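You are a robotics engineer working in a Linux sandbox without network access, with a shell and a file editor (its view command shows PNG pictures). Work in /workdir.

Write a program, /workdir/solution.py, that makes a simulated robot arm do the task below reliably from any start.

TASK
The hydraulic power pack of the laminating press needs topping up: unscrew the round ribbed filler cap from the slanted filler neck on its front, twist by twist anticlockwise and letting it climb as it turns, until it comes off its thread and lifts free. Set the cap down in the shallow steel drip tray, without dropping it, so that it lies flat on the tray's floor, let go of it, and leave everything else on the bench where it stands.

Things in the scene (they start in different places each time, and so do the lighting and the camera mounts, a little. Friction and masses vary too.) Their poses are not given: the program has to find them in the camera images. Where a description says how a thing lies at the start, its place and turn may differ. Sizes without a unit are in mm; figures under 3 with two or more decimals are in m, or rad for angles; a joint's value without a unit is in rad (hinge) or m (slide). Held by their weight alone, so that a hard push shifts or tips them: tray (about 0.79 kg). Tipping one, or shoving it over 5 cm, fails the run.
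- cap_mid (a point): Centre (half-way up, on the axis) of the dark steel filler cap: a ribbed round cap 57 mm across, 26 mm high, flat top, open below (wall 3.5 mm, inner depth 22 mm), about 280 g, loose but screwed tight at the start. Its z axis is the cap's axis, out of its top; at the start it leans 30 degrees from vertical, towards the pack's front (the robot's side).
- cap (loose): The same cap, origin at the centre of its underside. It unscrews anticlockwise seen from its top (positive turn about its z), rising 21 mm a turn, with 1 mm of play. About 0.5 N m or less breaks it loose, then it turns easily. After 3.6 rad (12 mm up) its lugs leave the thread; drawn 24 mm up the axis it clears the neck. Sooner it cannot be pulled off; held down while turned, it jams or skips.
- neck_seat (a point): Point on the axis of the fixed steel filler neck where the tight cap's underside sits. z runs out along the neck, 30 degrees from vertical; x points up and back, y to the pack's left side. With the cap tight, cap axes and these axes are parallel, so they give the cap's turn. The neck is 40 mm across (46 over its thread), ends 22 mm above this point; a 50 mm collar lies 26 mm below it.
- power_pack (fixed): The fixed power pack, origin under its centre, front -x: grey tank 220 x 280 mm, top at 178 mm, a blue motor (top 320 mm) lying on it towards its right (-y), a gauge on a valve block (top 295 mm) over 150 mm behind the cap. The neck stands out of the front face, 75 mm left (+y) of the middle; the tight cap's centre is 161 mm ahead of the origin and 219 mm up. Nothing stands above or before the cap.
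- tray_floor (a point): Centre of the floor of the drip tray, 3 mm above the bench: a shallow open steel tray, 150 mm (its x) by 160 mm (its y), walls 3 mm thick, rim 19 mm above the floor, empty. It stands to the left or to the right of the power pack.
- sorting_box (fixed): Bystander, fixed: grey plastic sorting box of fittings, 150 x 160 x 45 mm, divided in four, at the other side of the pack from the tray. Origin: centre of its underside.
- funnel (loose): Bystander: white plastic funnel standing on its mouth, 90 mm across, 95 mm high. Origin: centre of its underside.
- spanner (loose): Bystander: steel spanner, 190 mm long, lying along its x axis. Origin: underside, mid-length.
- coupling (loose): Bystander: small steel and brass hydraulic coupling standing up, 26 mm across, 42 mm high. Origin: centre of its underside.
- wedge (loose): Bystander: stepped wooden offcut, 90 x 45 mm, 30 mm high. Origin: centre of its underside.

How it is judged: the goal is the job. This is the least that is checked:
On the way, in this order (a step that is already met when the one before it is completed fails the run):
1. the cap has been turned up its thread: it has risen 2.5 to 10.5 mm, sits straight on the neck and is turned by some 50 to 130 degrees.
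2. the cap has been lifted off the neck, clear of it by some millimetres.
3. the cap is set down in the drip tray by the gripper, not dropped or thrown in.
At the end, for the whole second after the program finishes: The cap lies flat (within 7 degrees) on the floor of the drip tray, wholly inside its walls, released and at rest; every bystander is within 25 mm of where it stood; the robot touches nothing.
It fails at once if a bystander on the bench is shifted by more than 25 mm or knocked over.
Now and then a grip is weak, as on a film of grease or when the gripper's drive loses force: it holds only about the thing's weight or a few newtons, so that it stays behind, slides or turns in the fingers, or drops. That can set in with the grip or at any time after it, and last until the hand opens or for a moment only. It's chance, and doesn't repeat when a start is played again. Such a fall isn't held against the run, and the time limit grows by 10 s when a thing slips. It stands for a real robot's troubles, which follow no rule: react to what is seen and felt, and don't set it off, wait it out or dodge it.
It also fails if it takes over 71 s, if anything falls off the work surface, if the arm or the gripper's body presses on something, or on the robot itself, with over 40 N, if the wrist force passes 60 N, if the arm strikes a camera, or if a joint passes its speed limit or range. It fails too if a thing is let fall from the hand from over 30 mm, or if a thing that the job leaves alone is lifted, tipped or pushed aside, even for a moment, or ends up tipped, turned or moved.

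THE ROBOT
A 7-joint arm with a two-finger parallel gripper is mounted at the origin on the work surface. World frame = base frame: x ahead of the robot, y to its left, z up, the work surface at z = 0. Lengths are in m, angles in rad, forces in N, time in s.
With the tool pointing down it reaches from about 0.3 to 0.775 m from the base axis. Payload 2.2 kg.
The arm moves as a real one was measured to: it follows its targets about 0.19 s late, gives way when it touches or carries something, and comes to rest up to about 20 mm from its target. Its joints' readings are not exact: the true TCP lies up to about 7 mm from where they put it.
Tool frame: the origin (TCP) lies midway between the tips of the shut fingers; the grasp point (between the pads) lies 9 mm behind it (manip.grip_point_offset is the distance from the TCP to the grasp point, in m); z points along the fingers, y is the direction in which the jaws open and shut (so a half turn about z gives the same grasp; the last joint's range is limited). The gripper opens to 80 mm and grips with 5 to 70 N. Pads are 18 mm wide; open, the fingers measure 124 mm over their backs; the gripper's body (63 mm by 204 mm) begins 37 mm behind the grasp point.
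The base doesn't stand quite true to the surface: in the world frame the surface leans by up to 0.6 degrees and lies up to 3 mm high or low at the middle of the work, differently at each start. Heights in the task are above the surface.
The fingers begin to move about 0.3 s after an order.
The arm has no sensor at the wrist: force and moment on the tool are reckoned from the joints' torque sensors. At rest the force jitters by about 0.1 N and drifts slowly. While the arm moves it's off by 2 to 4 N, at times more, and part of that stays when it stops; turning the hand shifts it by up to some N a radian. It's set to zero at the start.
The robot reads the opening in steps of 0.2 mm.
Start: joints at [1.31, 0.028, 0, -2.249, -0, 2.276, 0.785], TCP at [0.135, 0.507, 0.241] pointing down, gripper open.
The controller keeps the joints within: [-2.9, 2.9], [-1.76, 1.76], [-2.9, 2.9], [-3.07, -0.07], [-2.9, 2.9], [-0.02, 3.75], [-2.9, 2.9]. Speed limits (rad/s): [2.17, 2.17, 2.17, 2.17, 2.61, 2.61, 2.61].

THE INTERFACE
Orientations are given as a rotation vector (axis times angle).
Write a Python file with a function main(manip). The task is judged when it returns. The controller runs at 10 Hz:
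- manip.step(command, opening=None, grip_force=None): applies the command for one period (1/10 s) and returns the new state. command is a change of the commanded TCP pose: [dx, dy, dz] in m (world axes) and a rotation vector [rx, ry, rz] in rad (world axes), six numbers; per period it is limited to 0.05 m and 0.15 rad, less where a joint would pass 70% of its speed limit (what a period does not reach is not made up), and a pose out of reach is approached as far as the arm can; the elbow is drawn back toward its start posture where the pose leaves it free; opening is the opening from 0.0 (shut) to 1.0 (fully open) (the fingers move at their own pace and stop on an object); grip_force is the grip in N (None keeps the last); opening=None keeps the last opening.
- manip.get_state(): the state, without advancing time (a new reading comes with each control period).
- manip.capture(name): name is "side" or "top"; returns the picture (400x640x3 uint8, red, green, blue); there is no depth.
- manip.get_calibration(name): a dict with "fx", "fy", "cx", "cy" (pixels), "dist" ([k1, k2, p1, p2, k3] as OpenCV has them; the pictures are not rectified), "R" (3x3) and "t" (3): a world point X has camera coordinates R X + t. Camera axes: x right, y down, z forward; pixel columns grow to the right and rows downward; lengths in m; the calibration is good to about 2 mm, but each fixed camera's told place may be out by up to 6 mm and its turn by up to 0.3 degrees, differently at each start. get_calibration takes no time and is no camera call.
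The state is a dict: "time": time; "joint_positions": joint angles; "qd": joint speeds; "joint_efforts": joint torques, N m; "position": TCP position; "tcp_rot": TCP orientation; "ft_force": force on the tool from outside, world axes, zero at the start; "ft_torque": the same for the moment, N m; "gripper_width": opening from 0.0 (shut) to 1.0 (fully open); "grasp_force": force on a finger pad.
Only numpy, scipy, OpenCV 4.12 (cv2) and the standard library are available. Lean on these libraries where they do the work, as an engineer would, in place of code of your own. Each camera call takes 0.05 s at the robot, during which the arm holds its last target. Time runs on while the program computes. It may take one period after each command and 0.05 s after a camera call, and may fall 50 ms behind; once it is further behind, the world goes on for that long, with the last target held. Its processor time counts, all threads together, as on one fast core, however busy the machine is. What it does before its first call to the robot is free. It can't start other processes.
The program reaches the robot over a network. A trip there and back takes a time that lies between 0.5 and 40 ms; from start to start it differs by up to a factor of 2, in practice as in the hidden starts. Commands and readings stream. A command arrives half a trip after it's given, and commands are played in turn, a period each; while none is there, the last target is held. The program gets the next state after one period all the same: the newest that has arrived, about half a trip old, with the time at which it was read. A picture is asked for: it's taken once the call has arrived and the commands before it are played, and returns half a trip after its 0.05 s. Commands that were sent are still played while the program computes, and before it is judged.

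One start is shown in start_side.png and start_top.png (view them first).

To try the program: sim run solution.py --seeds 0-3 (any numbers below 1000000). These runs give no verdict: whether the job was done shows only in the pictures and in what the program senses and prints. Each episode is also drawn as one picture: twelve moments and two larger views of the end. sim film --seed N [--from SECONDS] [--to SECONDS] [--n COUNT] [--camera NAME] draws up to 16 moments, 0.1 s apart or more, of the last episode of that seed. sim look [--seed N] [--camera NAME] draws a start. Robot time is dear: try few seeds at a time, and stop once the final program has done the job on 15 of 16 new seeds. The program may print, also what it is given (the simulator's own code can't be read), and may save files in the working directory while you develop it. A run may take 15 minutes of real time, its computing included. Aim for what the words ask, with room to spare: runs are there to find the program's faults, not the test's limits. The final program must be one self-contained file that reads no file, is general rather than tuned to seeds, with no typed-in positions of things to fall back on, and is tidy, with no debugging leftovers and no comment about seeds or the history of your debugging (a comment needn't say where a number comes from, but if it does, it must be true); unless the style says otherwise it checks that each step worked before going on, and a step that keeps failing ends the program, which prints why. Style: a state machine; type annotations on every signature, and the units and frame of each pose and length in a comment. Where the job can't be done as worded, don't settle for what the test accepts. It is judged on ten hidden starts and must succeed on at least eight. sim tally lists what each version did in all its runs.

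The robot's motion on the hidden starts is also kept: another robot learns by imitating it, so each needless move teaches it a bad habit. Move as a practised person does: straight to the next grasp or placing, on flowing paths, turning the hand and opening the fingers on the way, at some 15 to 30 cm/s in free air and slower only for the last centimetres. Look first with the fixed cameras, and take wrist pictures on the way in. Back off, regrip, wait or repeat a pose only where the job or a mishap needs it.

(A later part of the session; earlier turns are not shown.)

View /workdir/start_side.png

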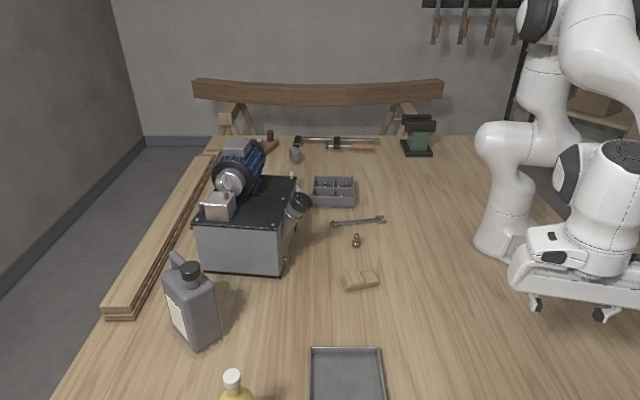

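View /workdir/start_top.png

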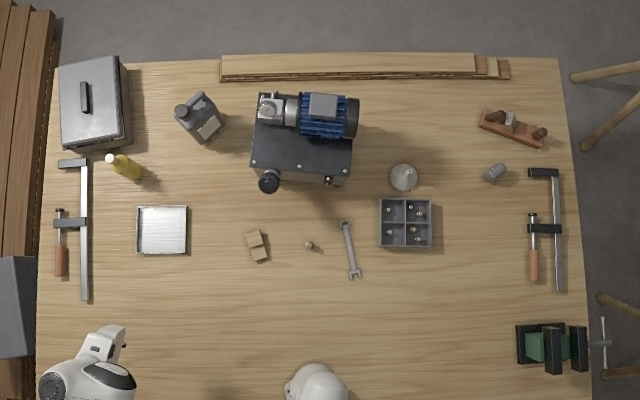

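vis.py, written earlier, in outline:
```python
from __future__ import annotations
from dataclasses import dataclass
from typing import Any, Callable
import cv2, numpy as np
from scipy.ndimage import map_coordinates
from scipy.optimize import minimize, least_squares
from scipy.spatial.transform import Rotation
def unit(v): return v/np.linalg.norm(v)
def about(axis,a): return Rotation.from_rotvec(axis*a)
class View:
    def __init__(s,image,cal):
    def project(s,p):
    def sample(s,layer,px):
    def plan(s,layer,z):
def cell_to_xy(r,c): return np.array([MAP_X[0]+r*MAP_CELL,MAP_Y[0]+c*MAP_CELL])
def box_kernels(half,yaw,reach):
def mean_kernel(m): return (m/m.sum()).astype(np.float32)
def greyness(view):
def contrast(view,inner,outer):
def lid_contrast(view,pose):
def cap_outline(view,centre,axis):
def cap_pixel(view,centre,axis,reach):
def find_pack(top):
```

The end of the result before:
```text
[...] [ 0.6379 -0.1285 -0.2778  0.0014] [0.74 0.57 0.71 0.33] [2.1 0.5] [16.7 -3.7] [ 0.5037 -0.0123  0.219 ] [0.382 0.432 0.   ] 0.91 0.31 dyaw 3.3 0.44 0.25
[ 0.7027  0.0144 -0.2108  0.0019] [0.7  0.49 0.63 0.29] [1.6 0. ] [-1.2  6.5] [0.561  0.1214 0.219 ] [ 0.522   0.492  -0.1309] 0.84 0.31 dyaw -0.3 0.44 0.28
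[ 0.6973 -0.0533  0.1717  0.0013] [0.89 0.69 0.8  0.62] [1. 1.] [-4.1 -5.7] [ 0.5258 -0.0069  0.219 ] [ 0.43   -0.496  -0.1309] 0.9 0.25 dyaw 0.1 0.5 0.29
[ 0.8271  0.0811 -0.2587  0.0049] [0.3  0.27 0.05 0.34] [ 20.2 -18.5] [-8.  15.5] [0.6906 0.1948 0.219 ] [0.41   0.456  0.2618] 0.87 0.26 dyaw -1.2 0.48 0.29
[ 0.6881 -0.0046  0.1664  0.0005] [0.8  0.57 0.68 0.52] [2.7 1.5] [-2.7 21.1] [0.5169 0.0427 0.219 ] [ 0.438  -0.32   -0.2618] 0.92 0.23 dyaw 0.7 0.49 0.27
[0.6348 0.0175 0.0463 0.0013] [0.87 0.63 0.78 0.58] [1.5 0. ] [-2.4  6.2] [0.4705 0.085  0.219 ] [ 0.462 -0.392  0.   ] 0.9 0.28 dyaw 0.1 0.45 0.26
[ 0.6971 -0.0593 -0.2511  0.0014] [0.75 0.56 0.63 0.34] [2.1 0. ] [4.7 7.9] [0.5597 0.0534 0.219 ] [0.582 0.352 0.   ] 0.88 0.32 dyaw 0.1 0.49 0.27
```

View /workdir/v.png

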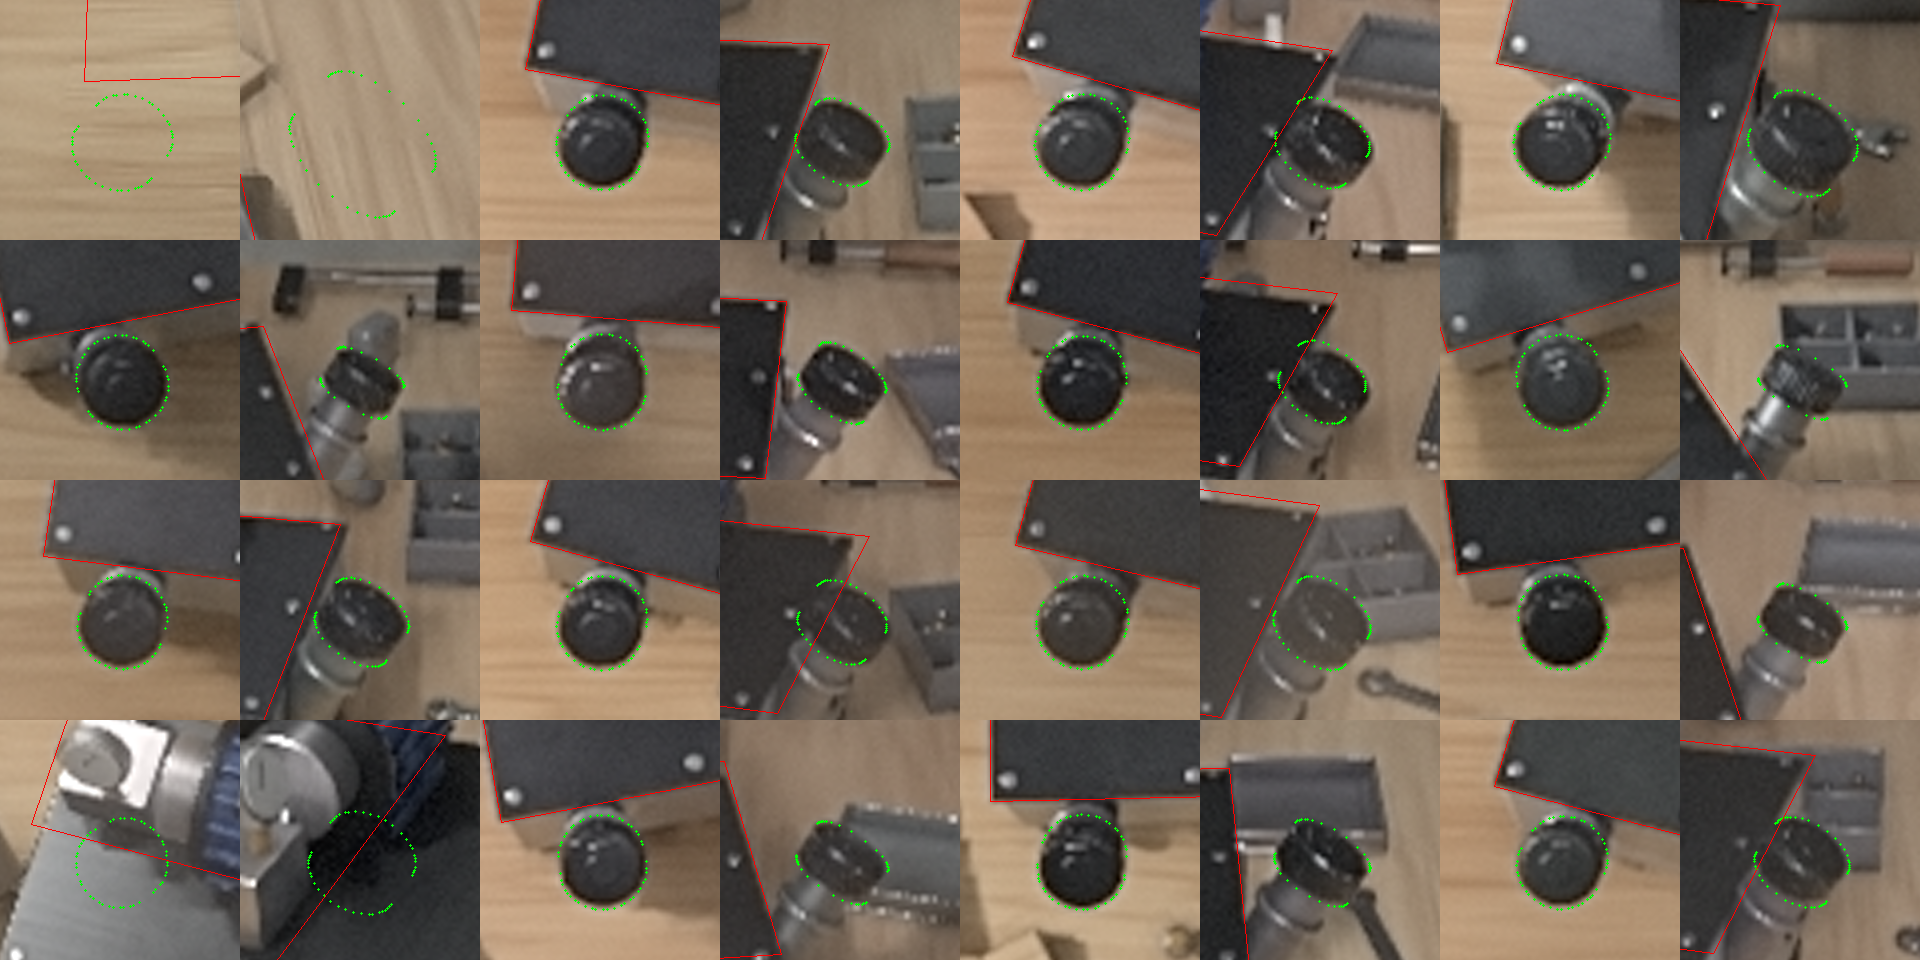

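```bash
cd /workdir; cat > t2.py <<'E'
from vis import *
import pickle,glob
for f in sorted(glob.glob('data/*.pkl')):
    d=pickle.load(open(f,'rb'))
    top=View(d['top'],d['top_cal'])
    p,s,s2,m=find_pack(top)
    rgb=top.image.astype(np.float32)
    blue=top.plan(((rgb[...,2]>1.4*rgb[...,0]+8)).astype(np.float32),0.27)
    rc=np.argwhere(blue>.5); c=cell_to_xy(*np.median(rc,0))
    print(len(rc),about(UP,-p[2]).apply([*(m-p[:2]),0]).round(3),about(UP,-p[2]).apply([*(c-p[:2]),0]).round(3),np.median(top.warmth[100:300,100:540]))
E
python3 t2.py
```

```text
537 [ 0.187 -0.342  0.   ] [ 0.171 -0.342  0.   ] 0.34319878
557 [ 0.022 -0.052  0.   ] [ 0.001 -0.047  0.   ] 0.39019766
532 [ 0.022 -0.053  0.   ] [-0.001 -0.047  0.   ] 0.37561214
389 [ 0.024 -0.048  0.   ] [ 0.009 -0.055  0.   ] 0.36936006
490 [ 0.022 -0.049  0.   ] [ 0.007 -0.041  0.   ] 0.34730917
222 [-0.018 -0.056  0.   ] [-0.006 -0.055  0.   ] 0.3641238
491 [ 0.022 -0.052  0.   ] [ 0.    -0.045  0.   ] 0.39938608
380 [ 0.023 -0.051  0.   ] [ 0.002 -0.053  0.   ] 0.38332403
220 [ 0.028 -0.055  0.   ] [-0.004 -0.031  0.   ] 0.36529908
483 [ 0.023 -0.051  0.   ] [-0.001 -0.041  0.   ] 0.40846363
432 [ 0.022 -0.051  0.   ] [ 0.001 -0.047  0.   ] 0.40007427
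447 [ 0.02  -0.051  0.   ] [ 0.001 -0.044  0.   ] 0.38077256
7 [-0.098 -0.072  0.   ] [-0.045 -0.1    0.   ] 0.35379308
436 [ 0.022 -0.048  0.   ] [ 0.003 -0.044  0.   ] 0.39561284
500 [ 0.025 -0.051  0.   ] [ 0.005 -0.05   0.   ] 0.3670556
545 [ 0.018 -0.05   0.   ] [ 0.    -0.046  0.   ] 0.38101402
```

```bash
cd /workdir; cat > head.py <<'E'
"""Unscrews the power pack's filler cap and sets it down in the drip tray.

Lengths are in m, angles in rad, forces in N and times in s. Poses are in the world frame
(the robot's base frame) unless a comment names another one.
"""
from __future__ import annotations

from collections import deque
from dataclasses import dataclass
from enum import Enum, auto
from typing import Any, Callable

import cv2
import numpy as np
from scipy.interpolate import BPoly
from scipy.optimize import least_squares, minimize
from scipy.spatial.transform import Rotation, Slerp

Array = np.ndarray
cv2.setNumThreads(1)

UP = np.array([0.0, 0.0, 1.0])                      # unit vector, world

# The scene.
CAP_RADIUS, CAP_HEIGHT = 0.0285, 0.026              # m
CAP_IN_PACK = np.array([-0.161, 0.075, 0.219])      # m, pack frame: centre of the tight cap
AXIS_IN_PACK = np.array([-0.5, 0.0, 0.75 ** 0.5])   # unit vector, pack frame: out of the neck
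MOTOR_IN_PACK = np.array([0.02, -0.05, 0.27])       # m, pack frame: middle of the blue fins
LID_HALF = np.array([0.1115, 0.1415])               # m, pack frame: half sides of the tank's lid
LID_Z = 0.178                                       # m above the bench
TRAY_HALF = np.array([0.075, 0.080])                # m, tray frame: half sides
TRAY_FLOOR_Z, TRAY_RIM_Z = 0.003, 0.022             # m above the bench
MAP_X, MAP_Y, MAP_CELL = (0.15, 0.95), (-0.70, 0.70), 0.005  # m, world: plan view of the bench


class Failure(Exception):
    """A step keeps failing; the message says why."""


def unit(v: Array) -> Array:
    return v / np.linalg.norm(v)


def about(axis: Array, angle: float) -> Rotation:
    return Rotation.from_rotvec(axis * angle)


# ---------------------------------------------------------------------------- vision

class View:
    """One picture with its camera's calibration."""

    def __init__(self, image: Array, calibration: dict[str, Any]) -> None:
        self.cal = calibration
        self.eye = -calibration["R"].T @ calibration["t"]   # m, world
        rgb = image.astype(np.float32) + 8.0
        self.light = np.log(rgb.mean(axis=2))
        self.warmth = np.log(rgb[..., 0] / rgb[..., 2])     # wood > 0, steel about 0, blue < 0
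        self.wood = float(np.median(self.warmth[100:300, 100:540]))
        self.grey = np.clip((0.7 - self.warmth / self.wood) / 0.3, 0.0, 1.0)

    def project(self, points: Array) -> Array:
        """Pixels (column, row) of points (m, world), in an array of any shape."""
        c = self.cal
        cam = points @ c["R"].T + c["t"]
        x, y = cam[..., 0] / cam[..., 2], cam[..., 1] / cam[..., 2]
        k1, k2, p1, p2, k3 = c["dist"]
        r2 = x * x + y * y
        radial = 1 + r2 * (k1 + r2 * (k2 + r2 * k3))
        u = x * radial + 2 * p1 * x * y + p2 * (r2 + 2 * x * x)
        v = y * radial + 2 * p2 * x * y + p1 * (r2 + 2 * y * y)
        return np.stack([c["fx"] * u + c["cx"], c["fy"] * v + c["cy"]], axis=-1)

    @staticmethod
    def sample(layer: Array, pixels: Array) -> Array:
        grid = np.atleast_2d(pixels[..., 0]), np.atleast_2d(pixels[..., 1])
        return cv2.remap(layer, grid[0].astype(np.float32), grid[1].astype(np.float32),
                         cv2.INTER_LINEAR, borderMode=cv2.BORDER_REPLICATE)

    def plan(self, layer: Array, height: float) -> Array:
        """The layer resampled on the level plane at height (m); rows run along x, columns along y."""
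        x, y = np.meshgrid(np.arange(*MAP_X, MAP_CELL), np.arange(*MAP_Y, MAP_CELL), indexing="ij")
        return self.sample(layer, self.project(np.stack([x, y, np.full_like(x, height)], axis=-1)))

    def contrast(self, inner: Array, outer: Array) -> Array:
        """Mean darkening and greying from the outer to the inner pixels, for each row of them."""
        darker = self.sample(self.light, outer) - self.sample(self.light, inner)
        greyer = self.sample(self.warmth, outer) - self.sample(self.warmth, inner)
        return np.tanh(darker / 0.8 + greyer / 0.8).mean(axis=1)


def peak(plan: Array) -> tuple[float, Array]:
    """Largest value of a plan view and its place (m, world x and y)."""
    _, value, _, (col, row) = cv2.minMaxLoc(plan)
    return value, np.array([MAP_X[0] + row * MAP_CELL, MAP_Y[0] + col * MAP_CELL])


def square_grid(reach: float, step: float) -> Array:
    """Plane offsets up to +-reach, shaped (count, 1, 2)."""
    line = np.arange(-reach, reach + step / 2, step)
    return np.stack(np.meshgrid(line, line), axis=-1).reshape(-1, 1, 2)


def lid_contrast(view: View, origins: Array, yaw: float, band: float) -> Array:
    """How well the free edges of the tank's lid fit, for each pack origin (m, world x and y).

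    The picture is sampled band (m) inside and outside the edges.
    """
    along, back = np.linspace(-0.97, 0.97, 28), np.linspace(-0.95, -0.05, 14)
    edge = np.r_[np.c_[-np.ones(28), along], np.c_[back, np.ones(14)], np.c_[back, -np.ones(14)]]
    outward = np.where(np.abs(edge) == 1.0, edge, 0.0)
    turn = about(UP, yaw).as_matrix()[:2, :2]

    def pixels(offset: float) -> Array:
        xy = origins + (edge * LID_HALF + offset * outward) @ turn.T
        return view.project(np.dstack([xy, np.full(xy.shape[:2], LID_Z)]))

    return view.contrast(pixels(-band), pixels(band))


def find_pack(top: View) -> tuple[Array, Rotation]:
    """Origin (m, world) and turn of the power pack: its blue motor roughly, then its lid's edges."""
    blue = np.clip(top.wood - 0.45 - top.warmth, 0.0, 0.25)
    _, motor = peak(cv2.blur(top.plan(blue, MOTOR_IN_PACK[2]), (25, 25)))
    best, guess = -1.0, np.zeros(3)
    for yaw in np.radians(np.arange(-40.0, 41.0, 4.0)):
        origins = motor - about(UP, yaw).apply(MOTOR_IN_PACK)[:2] + square_grid(0.042, 0.006)
        scores = lid_contrast(top, origins, yaw, 0.007)
        if scores.max() > best:
            best, guess = scores.max(), np.r_[origins[scores.argmax(), 0], yaw]
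    fit = minimize(lambda p: -lid_contrast(top, p[None, None, :2], p[2], 0.003)[0], guess,
                   method="Nelder-Mead",
                   options={"initial_simplex": guess + np.r_[np.zeros((1, 3)), np.diag([0.004, 0.004, 0.03])],
                            "xatol": 3e-4, "fatol": 1e-3})
    print("lid", round(-fit.fun, 2), (about(UP, -fit.x[2]).apply(np.r_[motor - fit.x[:2], 0])).round(3))  # DEBUG
    if -fit.fun < 0.15:
        raise Failure("the power pack is not to be seen")
    return np.r_[fit.x[:2], 0.0], about(UP, fit.x[2])


def cap_pixel(view: View, centre: Array, axis: Array, reach: float) -> tuple[Array, float]:
    """Pixel of the cap's centre and its outline's contrast, within reach (pixels) of centre (m, world)."""
    angles = np.linspace(0.0, 2 * np.pi, 48, endpoint=False)
    normals = np.c_[np.cos(angles), np.sin(angles)]
    ring = Rotation.align_vectors([axis], [UP])[0].apply(np.c_[CAP_RADIUS * normals, np.zeros(48)])
    rims = view.project(centre + np.r_[ring + axis * CAP_HEIGHT / 2, ring - axis * CAP_HEIGHT / 2])
    outline = rims[np.argmax(normals @ rims.T, axis=1)]
    shift = np.zeros(2)
    for span, step in ((reach, 1.0), (1.0, 0.2)):
        shifts = shift + square_grid(span, step)
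        scores = view.contrast(outline + shifts - 1.2 * normals, outline + shifts + 1.2 * normals)
        shift = shifts[scores.argmax(), 0]
    return view.project(centre) + shift, float(scores.max())


def find_cap(views: list[View], guess: Array, axis: Array) -> Array:
    """Centre (m, world) of the cap near guess (m, world), whose height is known to be about right."""
    fits = [(view, *cap_pixel(view, guess, axis, 10.0)) for view in views]
    print("cap", [(round(s, 2), (p - v.project(guess)).round(1)) for v, p, s in fits])  # DEBUG
    seen = [(view, pixel) for view, pixel, score in fits if score > 0.2]
    if not seen:
        raise Failure("the cap is not to be seen")

    def misfit(point: Array) -> Array:
        rays = [(view.project(point) - pixel) * np.linalg.norm(point - view.eye) / view.cal["fx"]
                for view, pixel in seen]
        return np.r_[np.concatenate(rays), 2.0 * (point[2] - guess[2])]

    return least_squares(misfit, guess).x


def find_tray(top: View) -> Array:
    """Centre of the tray's floor (m, world): the grey square that, unlike the sorting box, is smooth."""
    grey, light = top.plan(top.grey, TRAY_RIM_Z), top.plan(top.light, TRAY_RIM_Z)
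    edges = np.minimum(np.hypot(cv2.Sobel(light, -1, 1, 0), cv2.Sobel(light, -1, 0, 1)), 1.0)
    rough = cv2.blur(edges, (21, 21))
    cells = np.mgrid[-26:27, -26:27].transpose(1, 2, 0) * MAP_CELL
    best, centre = -1.0, np.zeros(2)
    for yaw in np.radians(np.arange(-45.0, 45.0, 10.0)):
        outside = (np.abs(cells @ about(UP, yaw).as_matrix()[:2, :2]) - TRAY_HALF).max(axis=2)
        floor, margin = outside < 0, (outside > 0.004) & (outside < 0.02)
        kernel = (floor / floor.sum() - margin / margin.sum()).astype(np.float32)
        score, place = peak(cv2.filter2D(grey, -1, kernel) - rough)
        if score > best:
            best, centre = score, place
    print("tray", round(best, 2))  # DEBUG
    if best < 0.45:
        raise Failure("the drip tray is not to be seen")
    return np.r_[centre, TRAY_FLOOR_Z]

E
cat > tv.py <<'E'
from head import *
import pickle,glob,time
np.set_printoptions(precision=4,suppress=True,linewidth=200)
for f in sorted(glob.glob('data/*.pkl')):
    d=pickle.load(open(f,'rb')); t0=time.time()
    top,side=View(d['top'],d['top_cal']),View(d['side'],d['side_cal'])
    o,R=find_pack(top); g=o+R.apply(CAP_IN_PACK); c=find_cap([top,side],g,R.apply(AXIS_IN_PACK))
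    print(o,R.as_rotvec()[2].round(3),c,(c-g)*1e3,find_tray(top),round(time.time()-t0,2),'|')
E
python3 tv.py | tr '\n' ' ' | tr '|' '\n'
```

```text
lid 0.27 [-0.007 -0.083  0.   ] cap [(0.05, array([ 7.4, -6. ])), (0.2, array([-9.6,  5.8]))] 
Traceback (most recent call last):
  File "/workdir/tv.py", line 7, in <module>
    o,R=find_pack(top); g=o+R.apply(CAP_IN_PACK); c=find_cap([top,side],g,R.apply(AXIS_IN_PACK))
                                                    ~~~~~~~~^^^^^^^^^^^^^^^^^^^^^^^^^^^^^^^^^^^^
  File "/workdir/head.py", line 162, in find_cap
    raise Failure("the cap is not to be seen")
head.Failure: the cap is not to be seen
```

```bash
cd /workdir; cat > tv.py <<'E'
from head import *
import pickle,glob,time
np.set_printoptions(precision=4,suppress=True,linewidth=200)
T=[]
for f in sorted(glob.glob('data/*.pkl')):
  d=pickle.load(open(f,'rb')); t0=time.time()
  top,side=View(d['top'],d['top_cal']),View(d['side'],d['side_cal'])
  im=d['top'].copy()
  try:
    o,R=find_pack(top); g=o+R.apply(CAP_IN_PACK)
    L=np.array([[-1,-1],[-1,1],[1,1],[1,-1]])*(LID_HALF)
    cv2.polylines(im,[(top.project(R.apply(np.c_[L,[LID_Z]*4])+o)+.5).astype(np.int32)],True,(255,0,0))
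    c=find_cap([top,side],g,R.apply(AXIS_IN_PACK)); t=find_tray(top)
    for q in (c,t): cv2.circle(im,tuple((top.project(q)+.5).astype(int)),2,(0,255,0),-1)
    print(o,R.as_rotvec()[2].round(3),c,(c-g)*1e3,t,round(time.time()-t0,2),'|')
  except Failure as e: print(e,'|')
  T.append(im[30:330,80:560])
while len(T)%4: T.append(T[0]*0)
cv2.imwrite('v.png',np.vstack([np.hstack(T[i:i+4]) for i in range(0,len(T),4)])[...,::-1])
E
python3 tv.py | tr '\n' ' ' | tr '|' '\n'
```

View /workdir/v.png

```text
lid 0.27 [-0.007 -0.083  0.   ] cap [(0.05, array([ 7.4, -6. ])), (0.2, array([-9.6,  5.8]))] the cap is not to be seen 
 lid 0.68 [ 0.014 -0.052  0.   ] cap [(0.73, array([ 0. , -0.4])), (0.47, array([-1.4,  0.2]))] tray 0.86 [ 0.6848 -0.0611  0.    ] -0.16 [0.5402 0.0387 0.2189] [ 2.4424  0.1828 -0.1112] [0.435 0.48  0.003] 0.52 
 lid 0.65 [ 0.014 -0.053  0.   ] cap [(0.7, array([-0.2, -0.6])), (0.47, array([ 0. , -0.4]))] tray 0.83 [ 0.6514 -0.0749  0.    ] -0.29 [0.5193 0.0431 0.2192] [0.7754 0.0842 0.2341] [ 0.41  -0.505  0.003] 0.57 
 lid 0.52 [ 0.024 -0.05   0.   ] cap [(0.7, array([ 1. , -0.8])), (0.39, array([-0.8, -0.8]))] tray 0.78 [0.6314 0.1439 0.    ] -0.198 [0.4902 0.2465 0.2191] [ 1.912  -2.6847  0.058 ] [0.47  0.465 0.003] 0.54 
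 lid 0.6 [ 0.013 -0.051  0.   ] cap [(0.64, array([-0.4, -0.4])), (0.62, array([-2.2, -0.4]))] tray 0.85 [ 0.7263 -0.1526  0.    ] 0.222 [ 0.5566 -0.1143  0.2192] [3.8434 0.51   0.1642] [0.435 0.395 0.003] 0.55 
 lid 0.56 [ 0.025 -0.049  0.   ] cap [(0.56, array([-0.6, -0.6])), (0.69, array([-0.4,  0. ]))] tray 0.84 [ 0.6387 -0.1139  0.    ] -0.069 [ 0.4846 -0.0267  0.2191] [1.3754 1.3566 0.1186] [ 0.325 -0.4    0.003] 0.52 
 lid 0.74 [ 0.003 -0.054  0.   ] cap [(0.74, array([-0.2, -0.4])), (0.41, array([-2.8,  0.8]))] tray 0.85 [ 0.6846 -0.1319  0.    ] -0.239 [ 0.5506 -0.0196  0.2185] [ 4.6222  1.2161 -0.4511] [ 0.375 -0.335  0.003] 0.56 
 lid 0.61 [ 0.014 -0.053  0.   ] cap [(0.52, array([ 0.2, -1.2])), (0.52, array([-2.2, -0.8]))] tray 0.82 [ 0.6427 -0.0578  0.    ] 0.274 [ 0.472  -0.0306  0.2193] [ 4.6442 -1.3914  0.2764] [0.39  0.23  0.003] 0.56 
 lid 0.47 [ 0.026 -0.053  0.   ] cap [(0.61, array([-0.4, -1. ])), (0.47, array([ 1.6, -0.4]))] tray 0.85 [ 0.722 -0.034  0.   ] -0.139 [0.5722 0.063  0.2194] [-0.8336  0.4056  0.3759] [0.515 0.32  0.003] 0.55 
 lid 0.61 [ 0.017 -0.053  0.   ] cap [(0.71, array([-0.2, -0.8])), (0.32, array([-7. , -0.4]))] tray 0.85 [ 0.6379 -0.1289  0.    ] -0.279 [ 0.5147 -0.0129  0.2189] [10.9892 -0.3955 -0.0572] [0.38  0.43  0.003] 0.58 
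 lid 0.53 [ 0.019 -0.052  0.   ] cap [(0.61, array([ 0.4, -0.4])), (0.25, array([0. , 1.2]))] tray 0.81 [0.7027 0.0144 0.    ] -0.215 [0.5619 0.1223 0.2185] [ 0.5626  0.3527 -0.5264] [0.52  0.49  0.003] 0.56 
 lid 0.72 [ 0.014 -0.05   0.   ] cap [(0.76, array([-0.2, -0.4])), (0.57, array([ 1.2, -0.8]))] tray 0.86 [ 0.6976 -0.0532  0.    ] 0.171 [ 0.5249 -0.0069  0.2195] [-1.2165 -0.2022  0.4625] [ 0.43  -0.495  0.003] 0.36 
 lid 0.17 [ 0.04  -0.071  0.   ] cap [(0.01, array([-11. ,   8.2])), (0.19, array([-6.4,  9.8]))] the cap is not to be seen 
 lid 0.62 [ 0.008 -0.048  0.   ] cap [(0.69, array([-0.6, -0.6])), (0.5, array([0.4, 4.2]))] tray 0.89 [ 0.6894 -0.0043  0.    ] 0.17 [0.5183 0.0477 0.2174] [ 0.3128  5.3322 -1.5587] [ 0.435 -0.32   0.003] 0.33 
 lid 0.66 [ 0.022 -0.049  0.   ] cap [(0.76, array([ 0. , -0.4])), (0.57, array([0.6, 1.4]))] tray 0.83 [0.6355 0.0175 0.    ] 0.048 [0.4709 0.086  0.2185] [-0.1918  1.3716 -0.5257] [ 0.46  -0.395  0.003] 0.32 
 lid 0.62 [ 0.015 -0.048  0.   ] cap [(0.63, array([ 0. , -0.6])), (0.32, array([-2.4,  1.6]))] tray 0.82 [ 0.6972 -0.0593  0.    ] -0.254 [0.5644 0.0553 0.2183] [ 4.1179  1.5183 -0.7213] [0.58  0.35  0.003] 0.51
```

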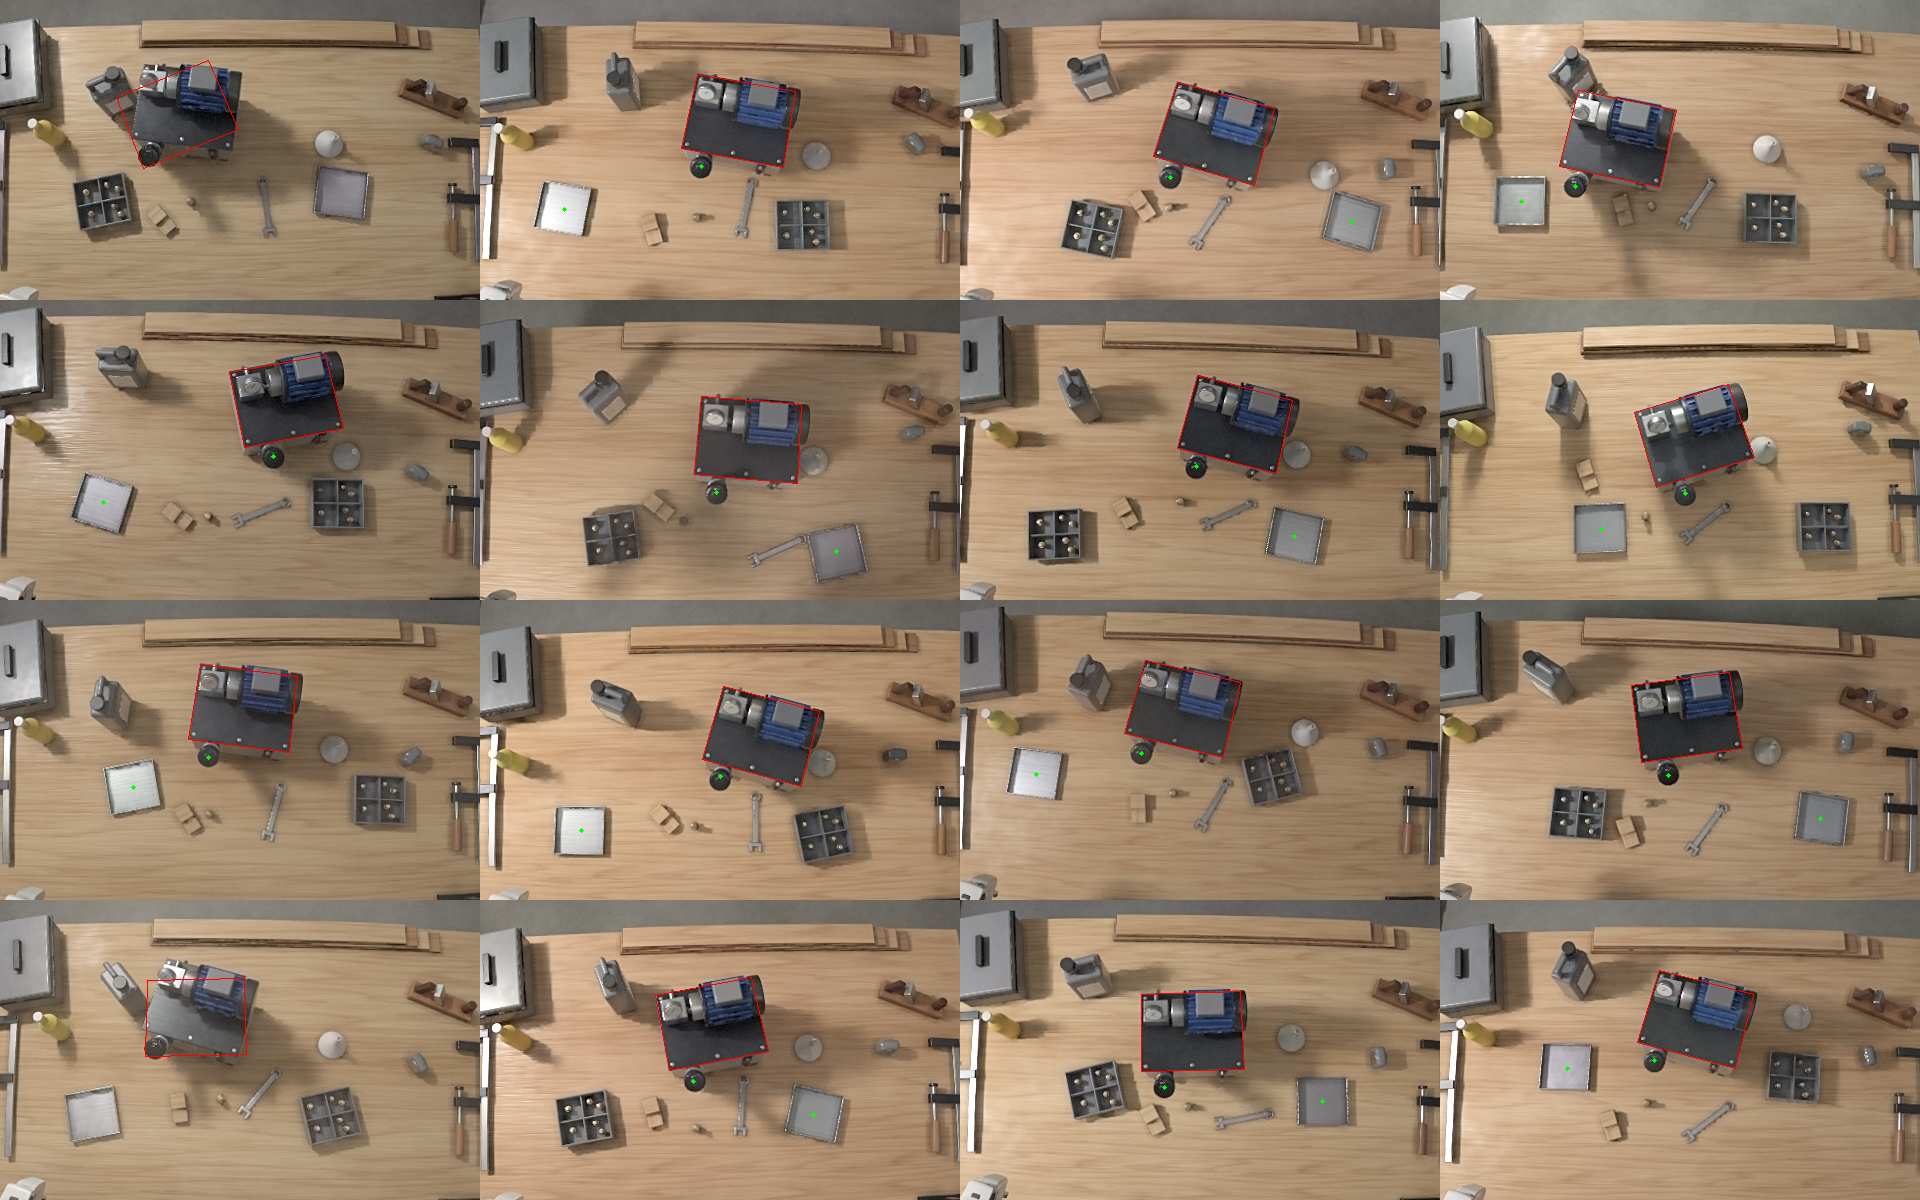

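```bash
cd /workdir; python3 - <<'E'
s=open('head.py').read()
a=s.index('def lid_contrast'); b=s.index('def find_tray')
new='''def cap_pixel(view: View, centre: Array, axis: Array, reach: float) -> tuple[Array, float]:
    """Pixel of the cap's centre and its outline's contrast, within reach (pixels) of centre (m, world)."""
    angles = np.linspace(0.0, 2 * np.pi, 36, endpoint=False)
    normals = np.c_[np.cos(angles), np.sin(angles)]
    ring = Rotation.align_vectors([axis], [UP])[0].apply(np.c_[CAP_RADIUS * normals, np.zeros(36)])
    rims = view.project(centre + np.r_[ring + axis * CAP_HEIGHT / 2, ring - axis * CAP_HEIGHT / 2])
    outline = rims[np.argmax(normals @ rims.T, axis=1)]
    shift = np.zeros(2)
    for span, step, band in ((reach, 1.5, 1.8), (1.5, 0.25, 1.2)):
        shifts = shift + square_grid(span, step)
        scores = view.contrast(outline + shifts - band * normals, outline + shifts + band * normals).mean(axis=1)
        shift = shifts[scores.argmax(), 0]
    return view.project(centre) + shift, float(scores.max())


def triangulate(sights: list[tuple[View, Array]], guess: Array) -> Array:
    """The point (m, world) seen at the views' pixels, about as high as guess (m, world)."""
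    def misfit(point: Array) -> Array:
        rays = [(view.project(point) - pixel) * np.linalg.norm(point - view.eye) / view.cal["fx"]
                for view, pixel in sights]
        return np.r_[np.concatenate(rays), 2.0 * (point[2] - guess[2])]

    return least_squares(misfit, guess, method="lm").x


def lid_contrast(view: View, cap: Array, yaw: float) -> float:
    """How well the free edges of the tank's lid fit a pack with this yaw and cap centre (m, world)."""
    along, back = np.linspace(-0.97, 0.97, 28), np.linspace(-0.95, -0.05, 14)
    edge = np.r_[np.c_[-np.ones(28), along], np.c_[back, np.ones(14)], np.c_[back, -np.ones(14)]]
    outward = np.where(np.abs(edge) == 1.0, edge, 0.0)
    turn = about(UP, yaw).as_matrix()[:2, :2]

    def pixels(offset: float) -> Array:
        in_pack = edge * LID_HALF + offset * outward + square_grid(0.004, 0.001)
        xy = cap[:2] + (in_pack - CAP_IN_PACK[:2]) @ turn.T
        return view.project(np.dstack([xy, np.full(xy.shape[:2], LID_Z)]))

    # Glare can make the lid brighter than its surroundings, so each stretch of edge counts unsigned.
    stretches = view.contrast(pixels(-0.003), pixels(0.003)).reshape(-1, 4, 14).mean(axis=2)
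    return float(np.abs(stretches).mean(axis=1).max())


def find_cap(top: View, side: View) -> tuple[Array, Rotation]:
    """Centre of the tight cap (m, world) and the turn of the power pack.

    The blue motor says where to look for the cap; the edges of the lid give the turn.
    """
    blue = np.clip(top.wood - 0.45 - top.warmth, 0.0, 0.4)
    _, motor = peak(cv2.blur(top.plan(blue, MOTOR_IN_PACK[2]), (25, 25)))
    lever = CAP_IN_PACK - MOTOR_IN_PACK
    guess = np.r_[motor + lever[:2], CAP_IN_PACK[2]]
    cap = triangulate([(top, cap_pixel(top, guess, AXIS_IN_PACK, 45.0)[0])], guess)
    yaw = np.angle(complex(*(cap[:2] - motor)) / complex(*lever[:2]))
    axis = about(UP, yaw).apply(AXIS_IN_PACK)
    fits = [(view, *cap_pixel(view, cap, axis, reach)) for view, reach in ((top, 3.0), (side, 10.5))]
    sights = [(view, pixel) for view, pixel, score in fits if score > 0.18]
    if not sights:
        raise Failure("the cap is not to be seen")
    # Each camera is a little out of place, so the lid is fitted from the cap as that camera sees it.
    anchors = [(sight[0], triangulate([sight], cap)) for sight in sights]
    y0 = yaw  # DEBUG
    for span, step in ((0.24, 0.02), (0.02, 0.004)):
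        yaws = yaw + np.arange(-span, span + step / 2, step)
        scores = [np.mean([lid_contrast(view, anchor, y) for view, anchor in anchors]) for y in yaws]
        yaw = yaws[np.argmax(scores)]
    print("cap", [round(f[2], 2) for f in fits], "lid", round(max(scores), 2), round(yaw - y0, 3), ((anchors[-1][1] - anchors[0][1]) * 1e3).round(1))  # DEBUG
    if max(scores) < 0.15:
        raise Failure("the power pack's lid is not to be seen behind the cap")
    return triangulate(sights, cap), about(UP, yaw)


'''
s=s[:a]+new+s[b:]
s=s.replace('''"""Mean darkening and greying from the outer to the inner pixels, for each row of them."""''','''"""Darkening and greying from each outer pixel to its inner one, from -1 to 1."""''').replace("greyer / 0.8).mean(axis=1)","greyer / 0.8)").replace("least_squares, minimize","least_squares")
open('head.py','w').write(s)
s=open('tv.py').read()
s=s.replace("o,R=find_pack(top); g=o+R.apply(CAP_IN_PACK)","c,R=find_cap(top,side); o=c-R.apply(CAP_IN_PACK)").replace("c=find_cap([top,side],g,R.apply(AXIS_IN_PACK)); ","").replace("(c-g)*1e3,","").replace("print(o,","print(")
open('tv.py','w').write(s)
E
OMP_NUM_THREADS=1 python3 tv.py | tr '\n' ' ' | tr '|' '\n'
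```

View /workdir/v.png

```text
cap [0.74, 0.42] lid 0.51 0.04 [-0.6  2.7  0. ] tray 0.8 -0.111 [0.5703 0.2104 0.2188] [ 0.485 -0.35   0.003] 0.65 
 cap [0.73, 0.47] lid 0.59 0.04 [2.7 1.1 0. ] tray 0.86 -0.149 [0.5403 0.0388 0.2189] [0.435 0.48  0.003] 0.49 
 cap [0.7, 0.46] lid 0.47 0.012 [-2.  -2.8  0. ] tray 0.83 -0.294 [0.5191 0.0431 0.2192] [ 0.41  -0.505  0.003] 0.57 
 cap [0.69, 0.41] lid 0.48 -0.004 [-0.4 -0.6  0. ] tray 0.78 -0.194 [0.4899 0.2469 0.2191] [0.47  0.465 0.003] 0.6 
 cap [0.65, 0.62] lid 0.5 0.032 [ 5.3 -3.5  0. ] tray 0.85 0.222 [ 0.5565 -0.1142  0.2191] [0.435 0.395 0.003] 0.61 
 cap [0.57, 0.69] lid 0.53 -0.012 [-0.8 -1.5  0. ] tray 0.84 -0.075 [ 0.4844 -0.0271  0.2191] [ 0.325 -0.4    0.003] 0.6 
 cap [0.74, 0.39] lid 0.5 0.032 [6.4 6.  0. ] tray 0.85 -0.255 [ 0.5508 -0.0193  0.2184] [ 0.375 -0.335  0.003] 0.56 
 cap [0.53, 0.5] lid 0.52 0.032 [ 3.1 -5.4  0. ] tray 0.82 0.278 [ 0.4718 -0.0306  0.2193] [0.39  0.23  0.003] 0.49 
 cap [0.6, 0.46] lid 0.46 0.004 [-6.5 -4.1  0. ] tray 0.85 -0.143 [0.5722 0.0629 0.2194] [0.515 0.32  0.003] 0.54 
 cap [0.71, 0.3] lid 0.43 0.012 [16.7 -2.9  0. ] tray 0.85 -0.279 [ 0.5143 -0.0129  0.2189] [0.38  0.43  0.003] 0.56 
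 cap [0.6, 0.24] lid 0.4 0.02 [-1.3  7.   0. ] tray 0.81 -0.208 [0.562  0.1226 0.2185] [0.52  0.49  0.003] 0.56 
 cap [0.77, 0.58] lid 0.61 0.012 [-4.4 -5.7  0. ] tray 0.86 0.171 [ 0.5254 -0.0066  0.2195] [ 0.43  -0.495  0.003] 0.53 
 cap [0.58, 0.35] lid 0.38 -0.016 [-3.   2.8  0. ] tray 0.85 -0.275 [0.5783 0.2207 0.2188] [0.41  0.455 0.003] 0.55 
 cap [0.69, 0.49] lid 0.55 0.032 [-2.1 21.4  0. ] tray 0.89 0.178 [0.5181 0.0478 0.2174] [ 0.435 -0.32   0.003] 0.53 
 cap [0.76, 0.56] lid 0.63 -0.012 [-2.3  6.5  0. ] tray 0.83 0.044 [0.4707 0.086  0.2185] [ 0.46  -0.395  0.003] 0.55 
 cap [0.64, 0.32] lid 0.49 0.024 [4.7 8.2 0. ] tray 0.82 -0.245 [0.5645 0.0554 0.2183] [0.58  0.35  0.003] 0.54
```

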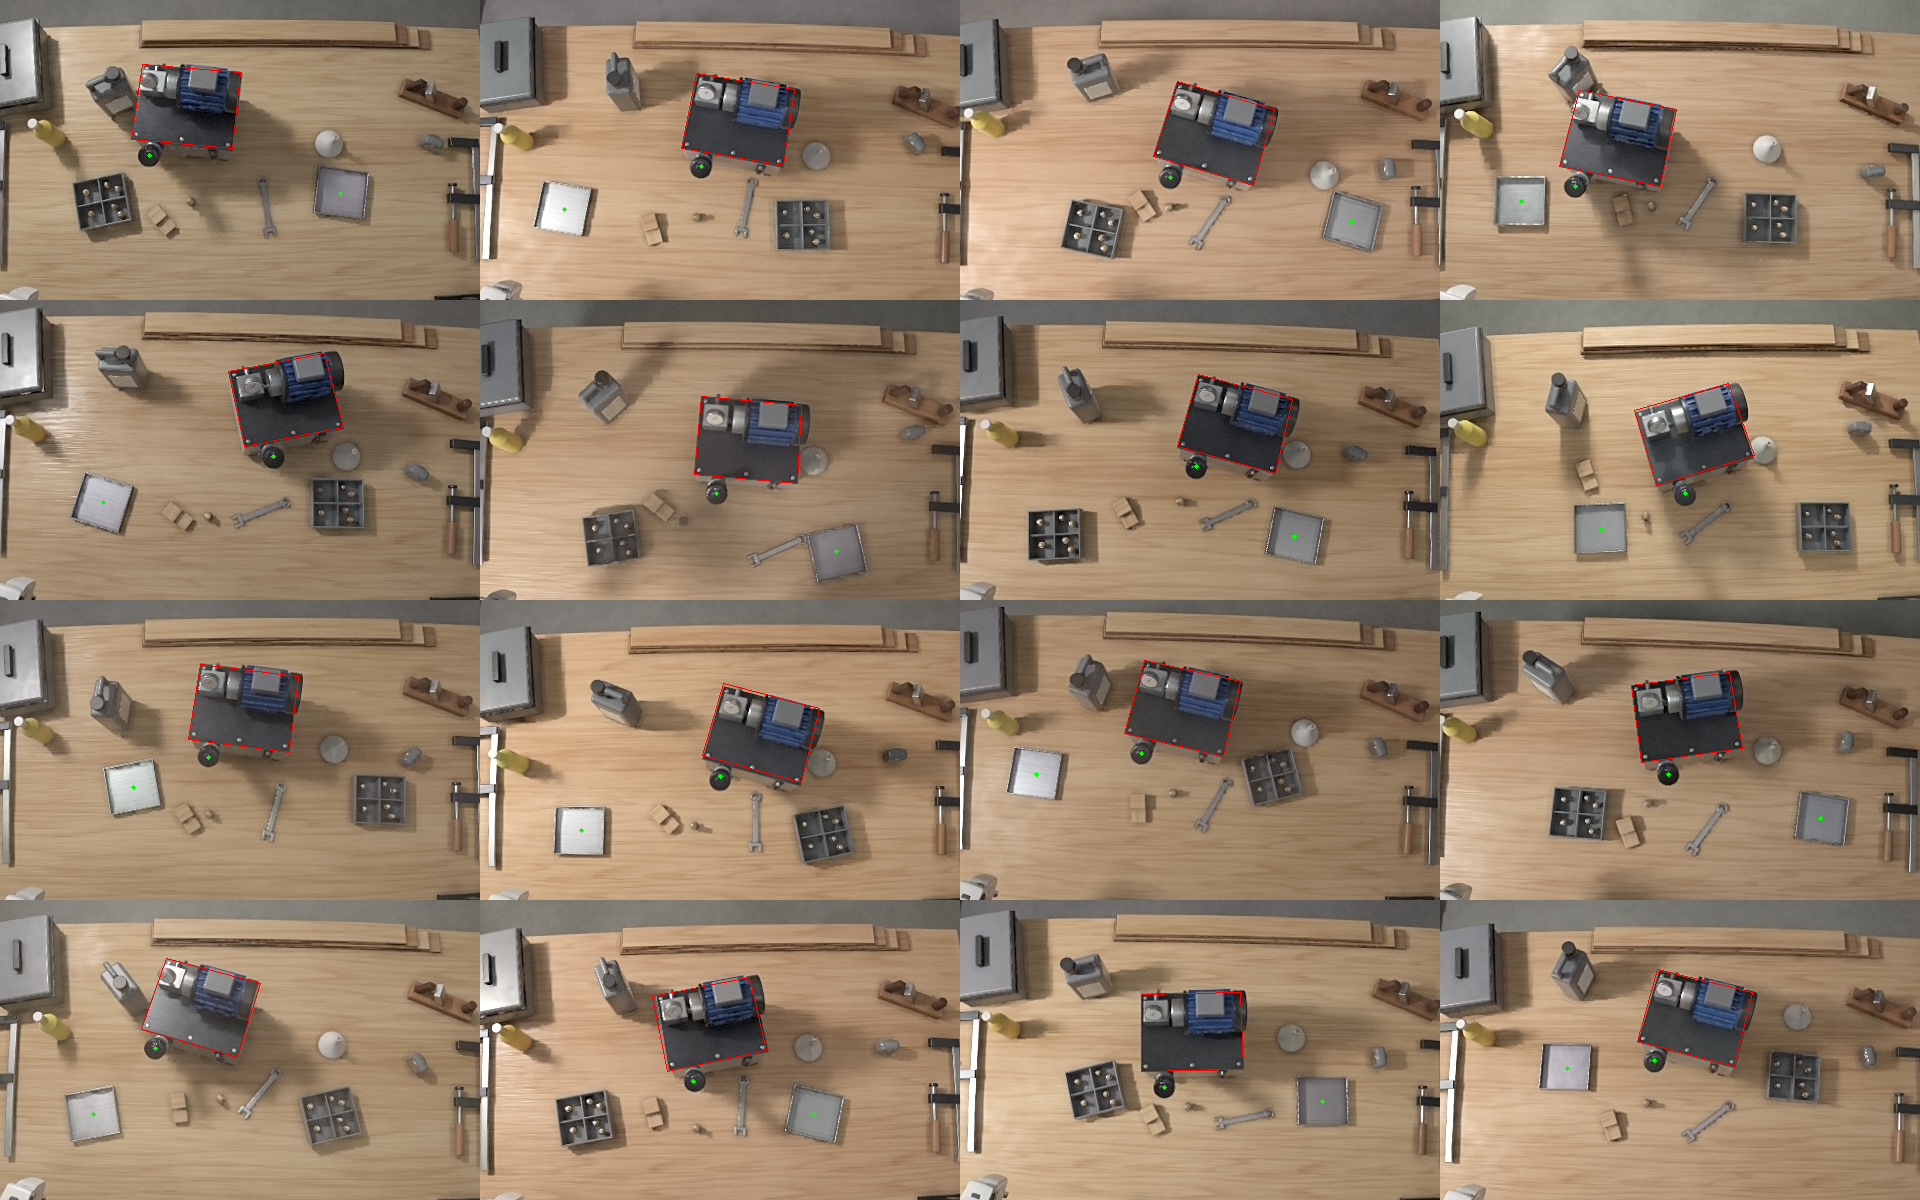

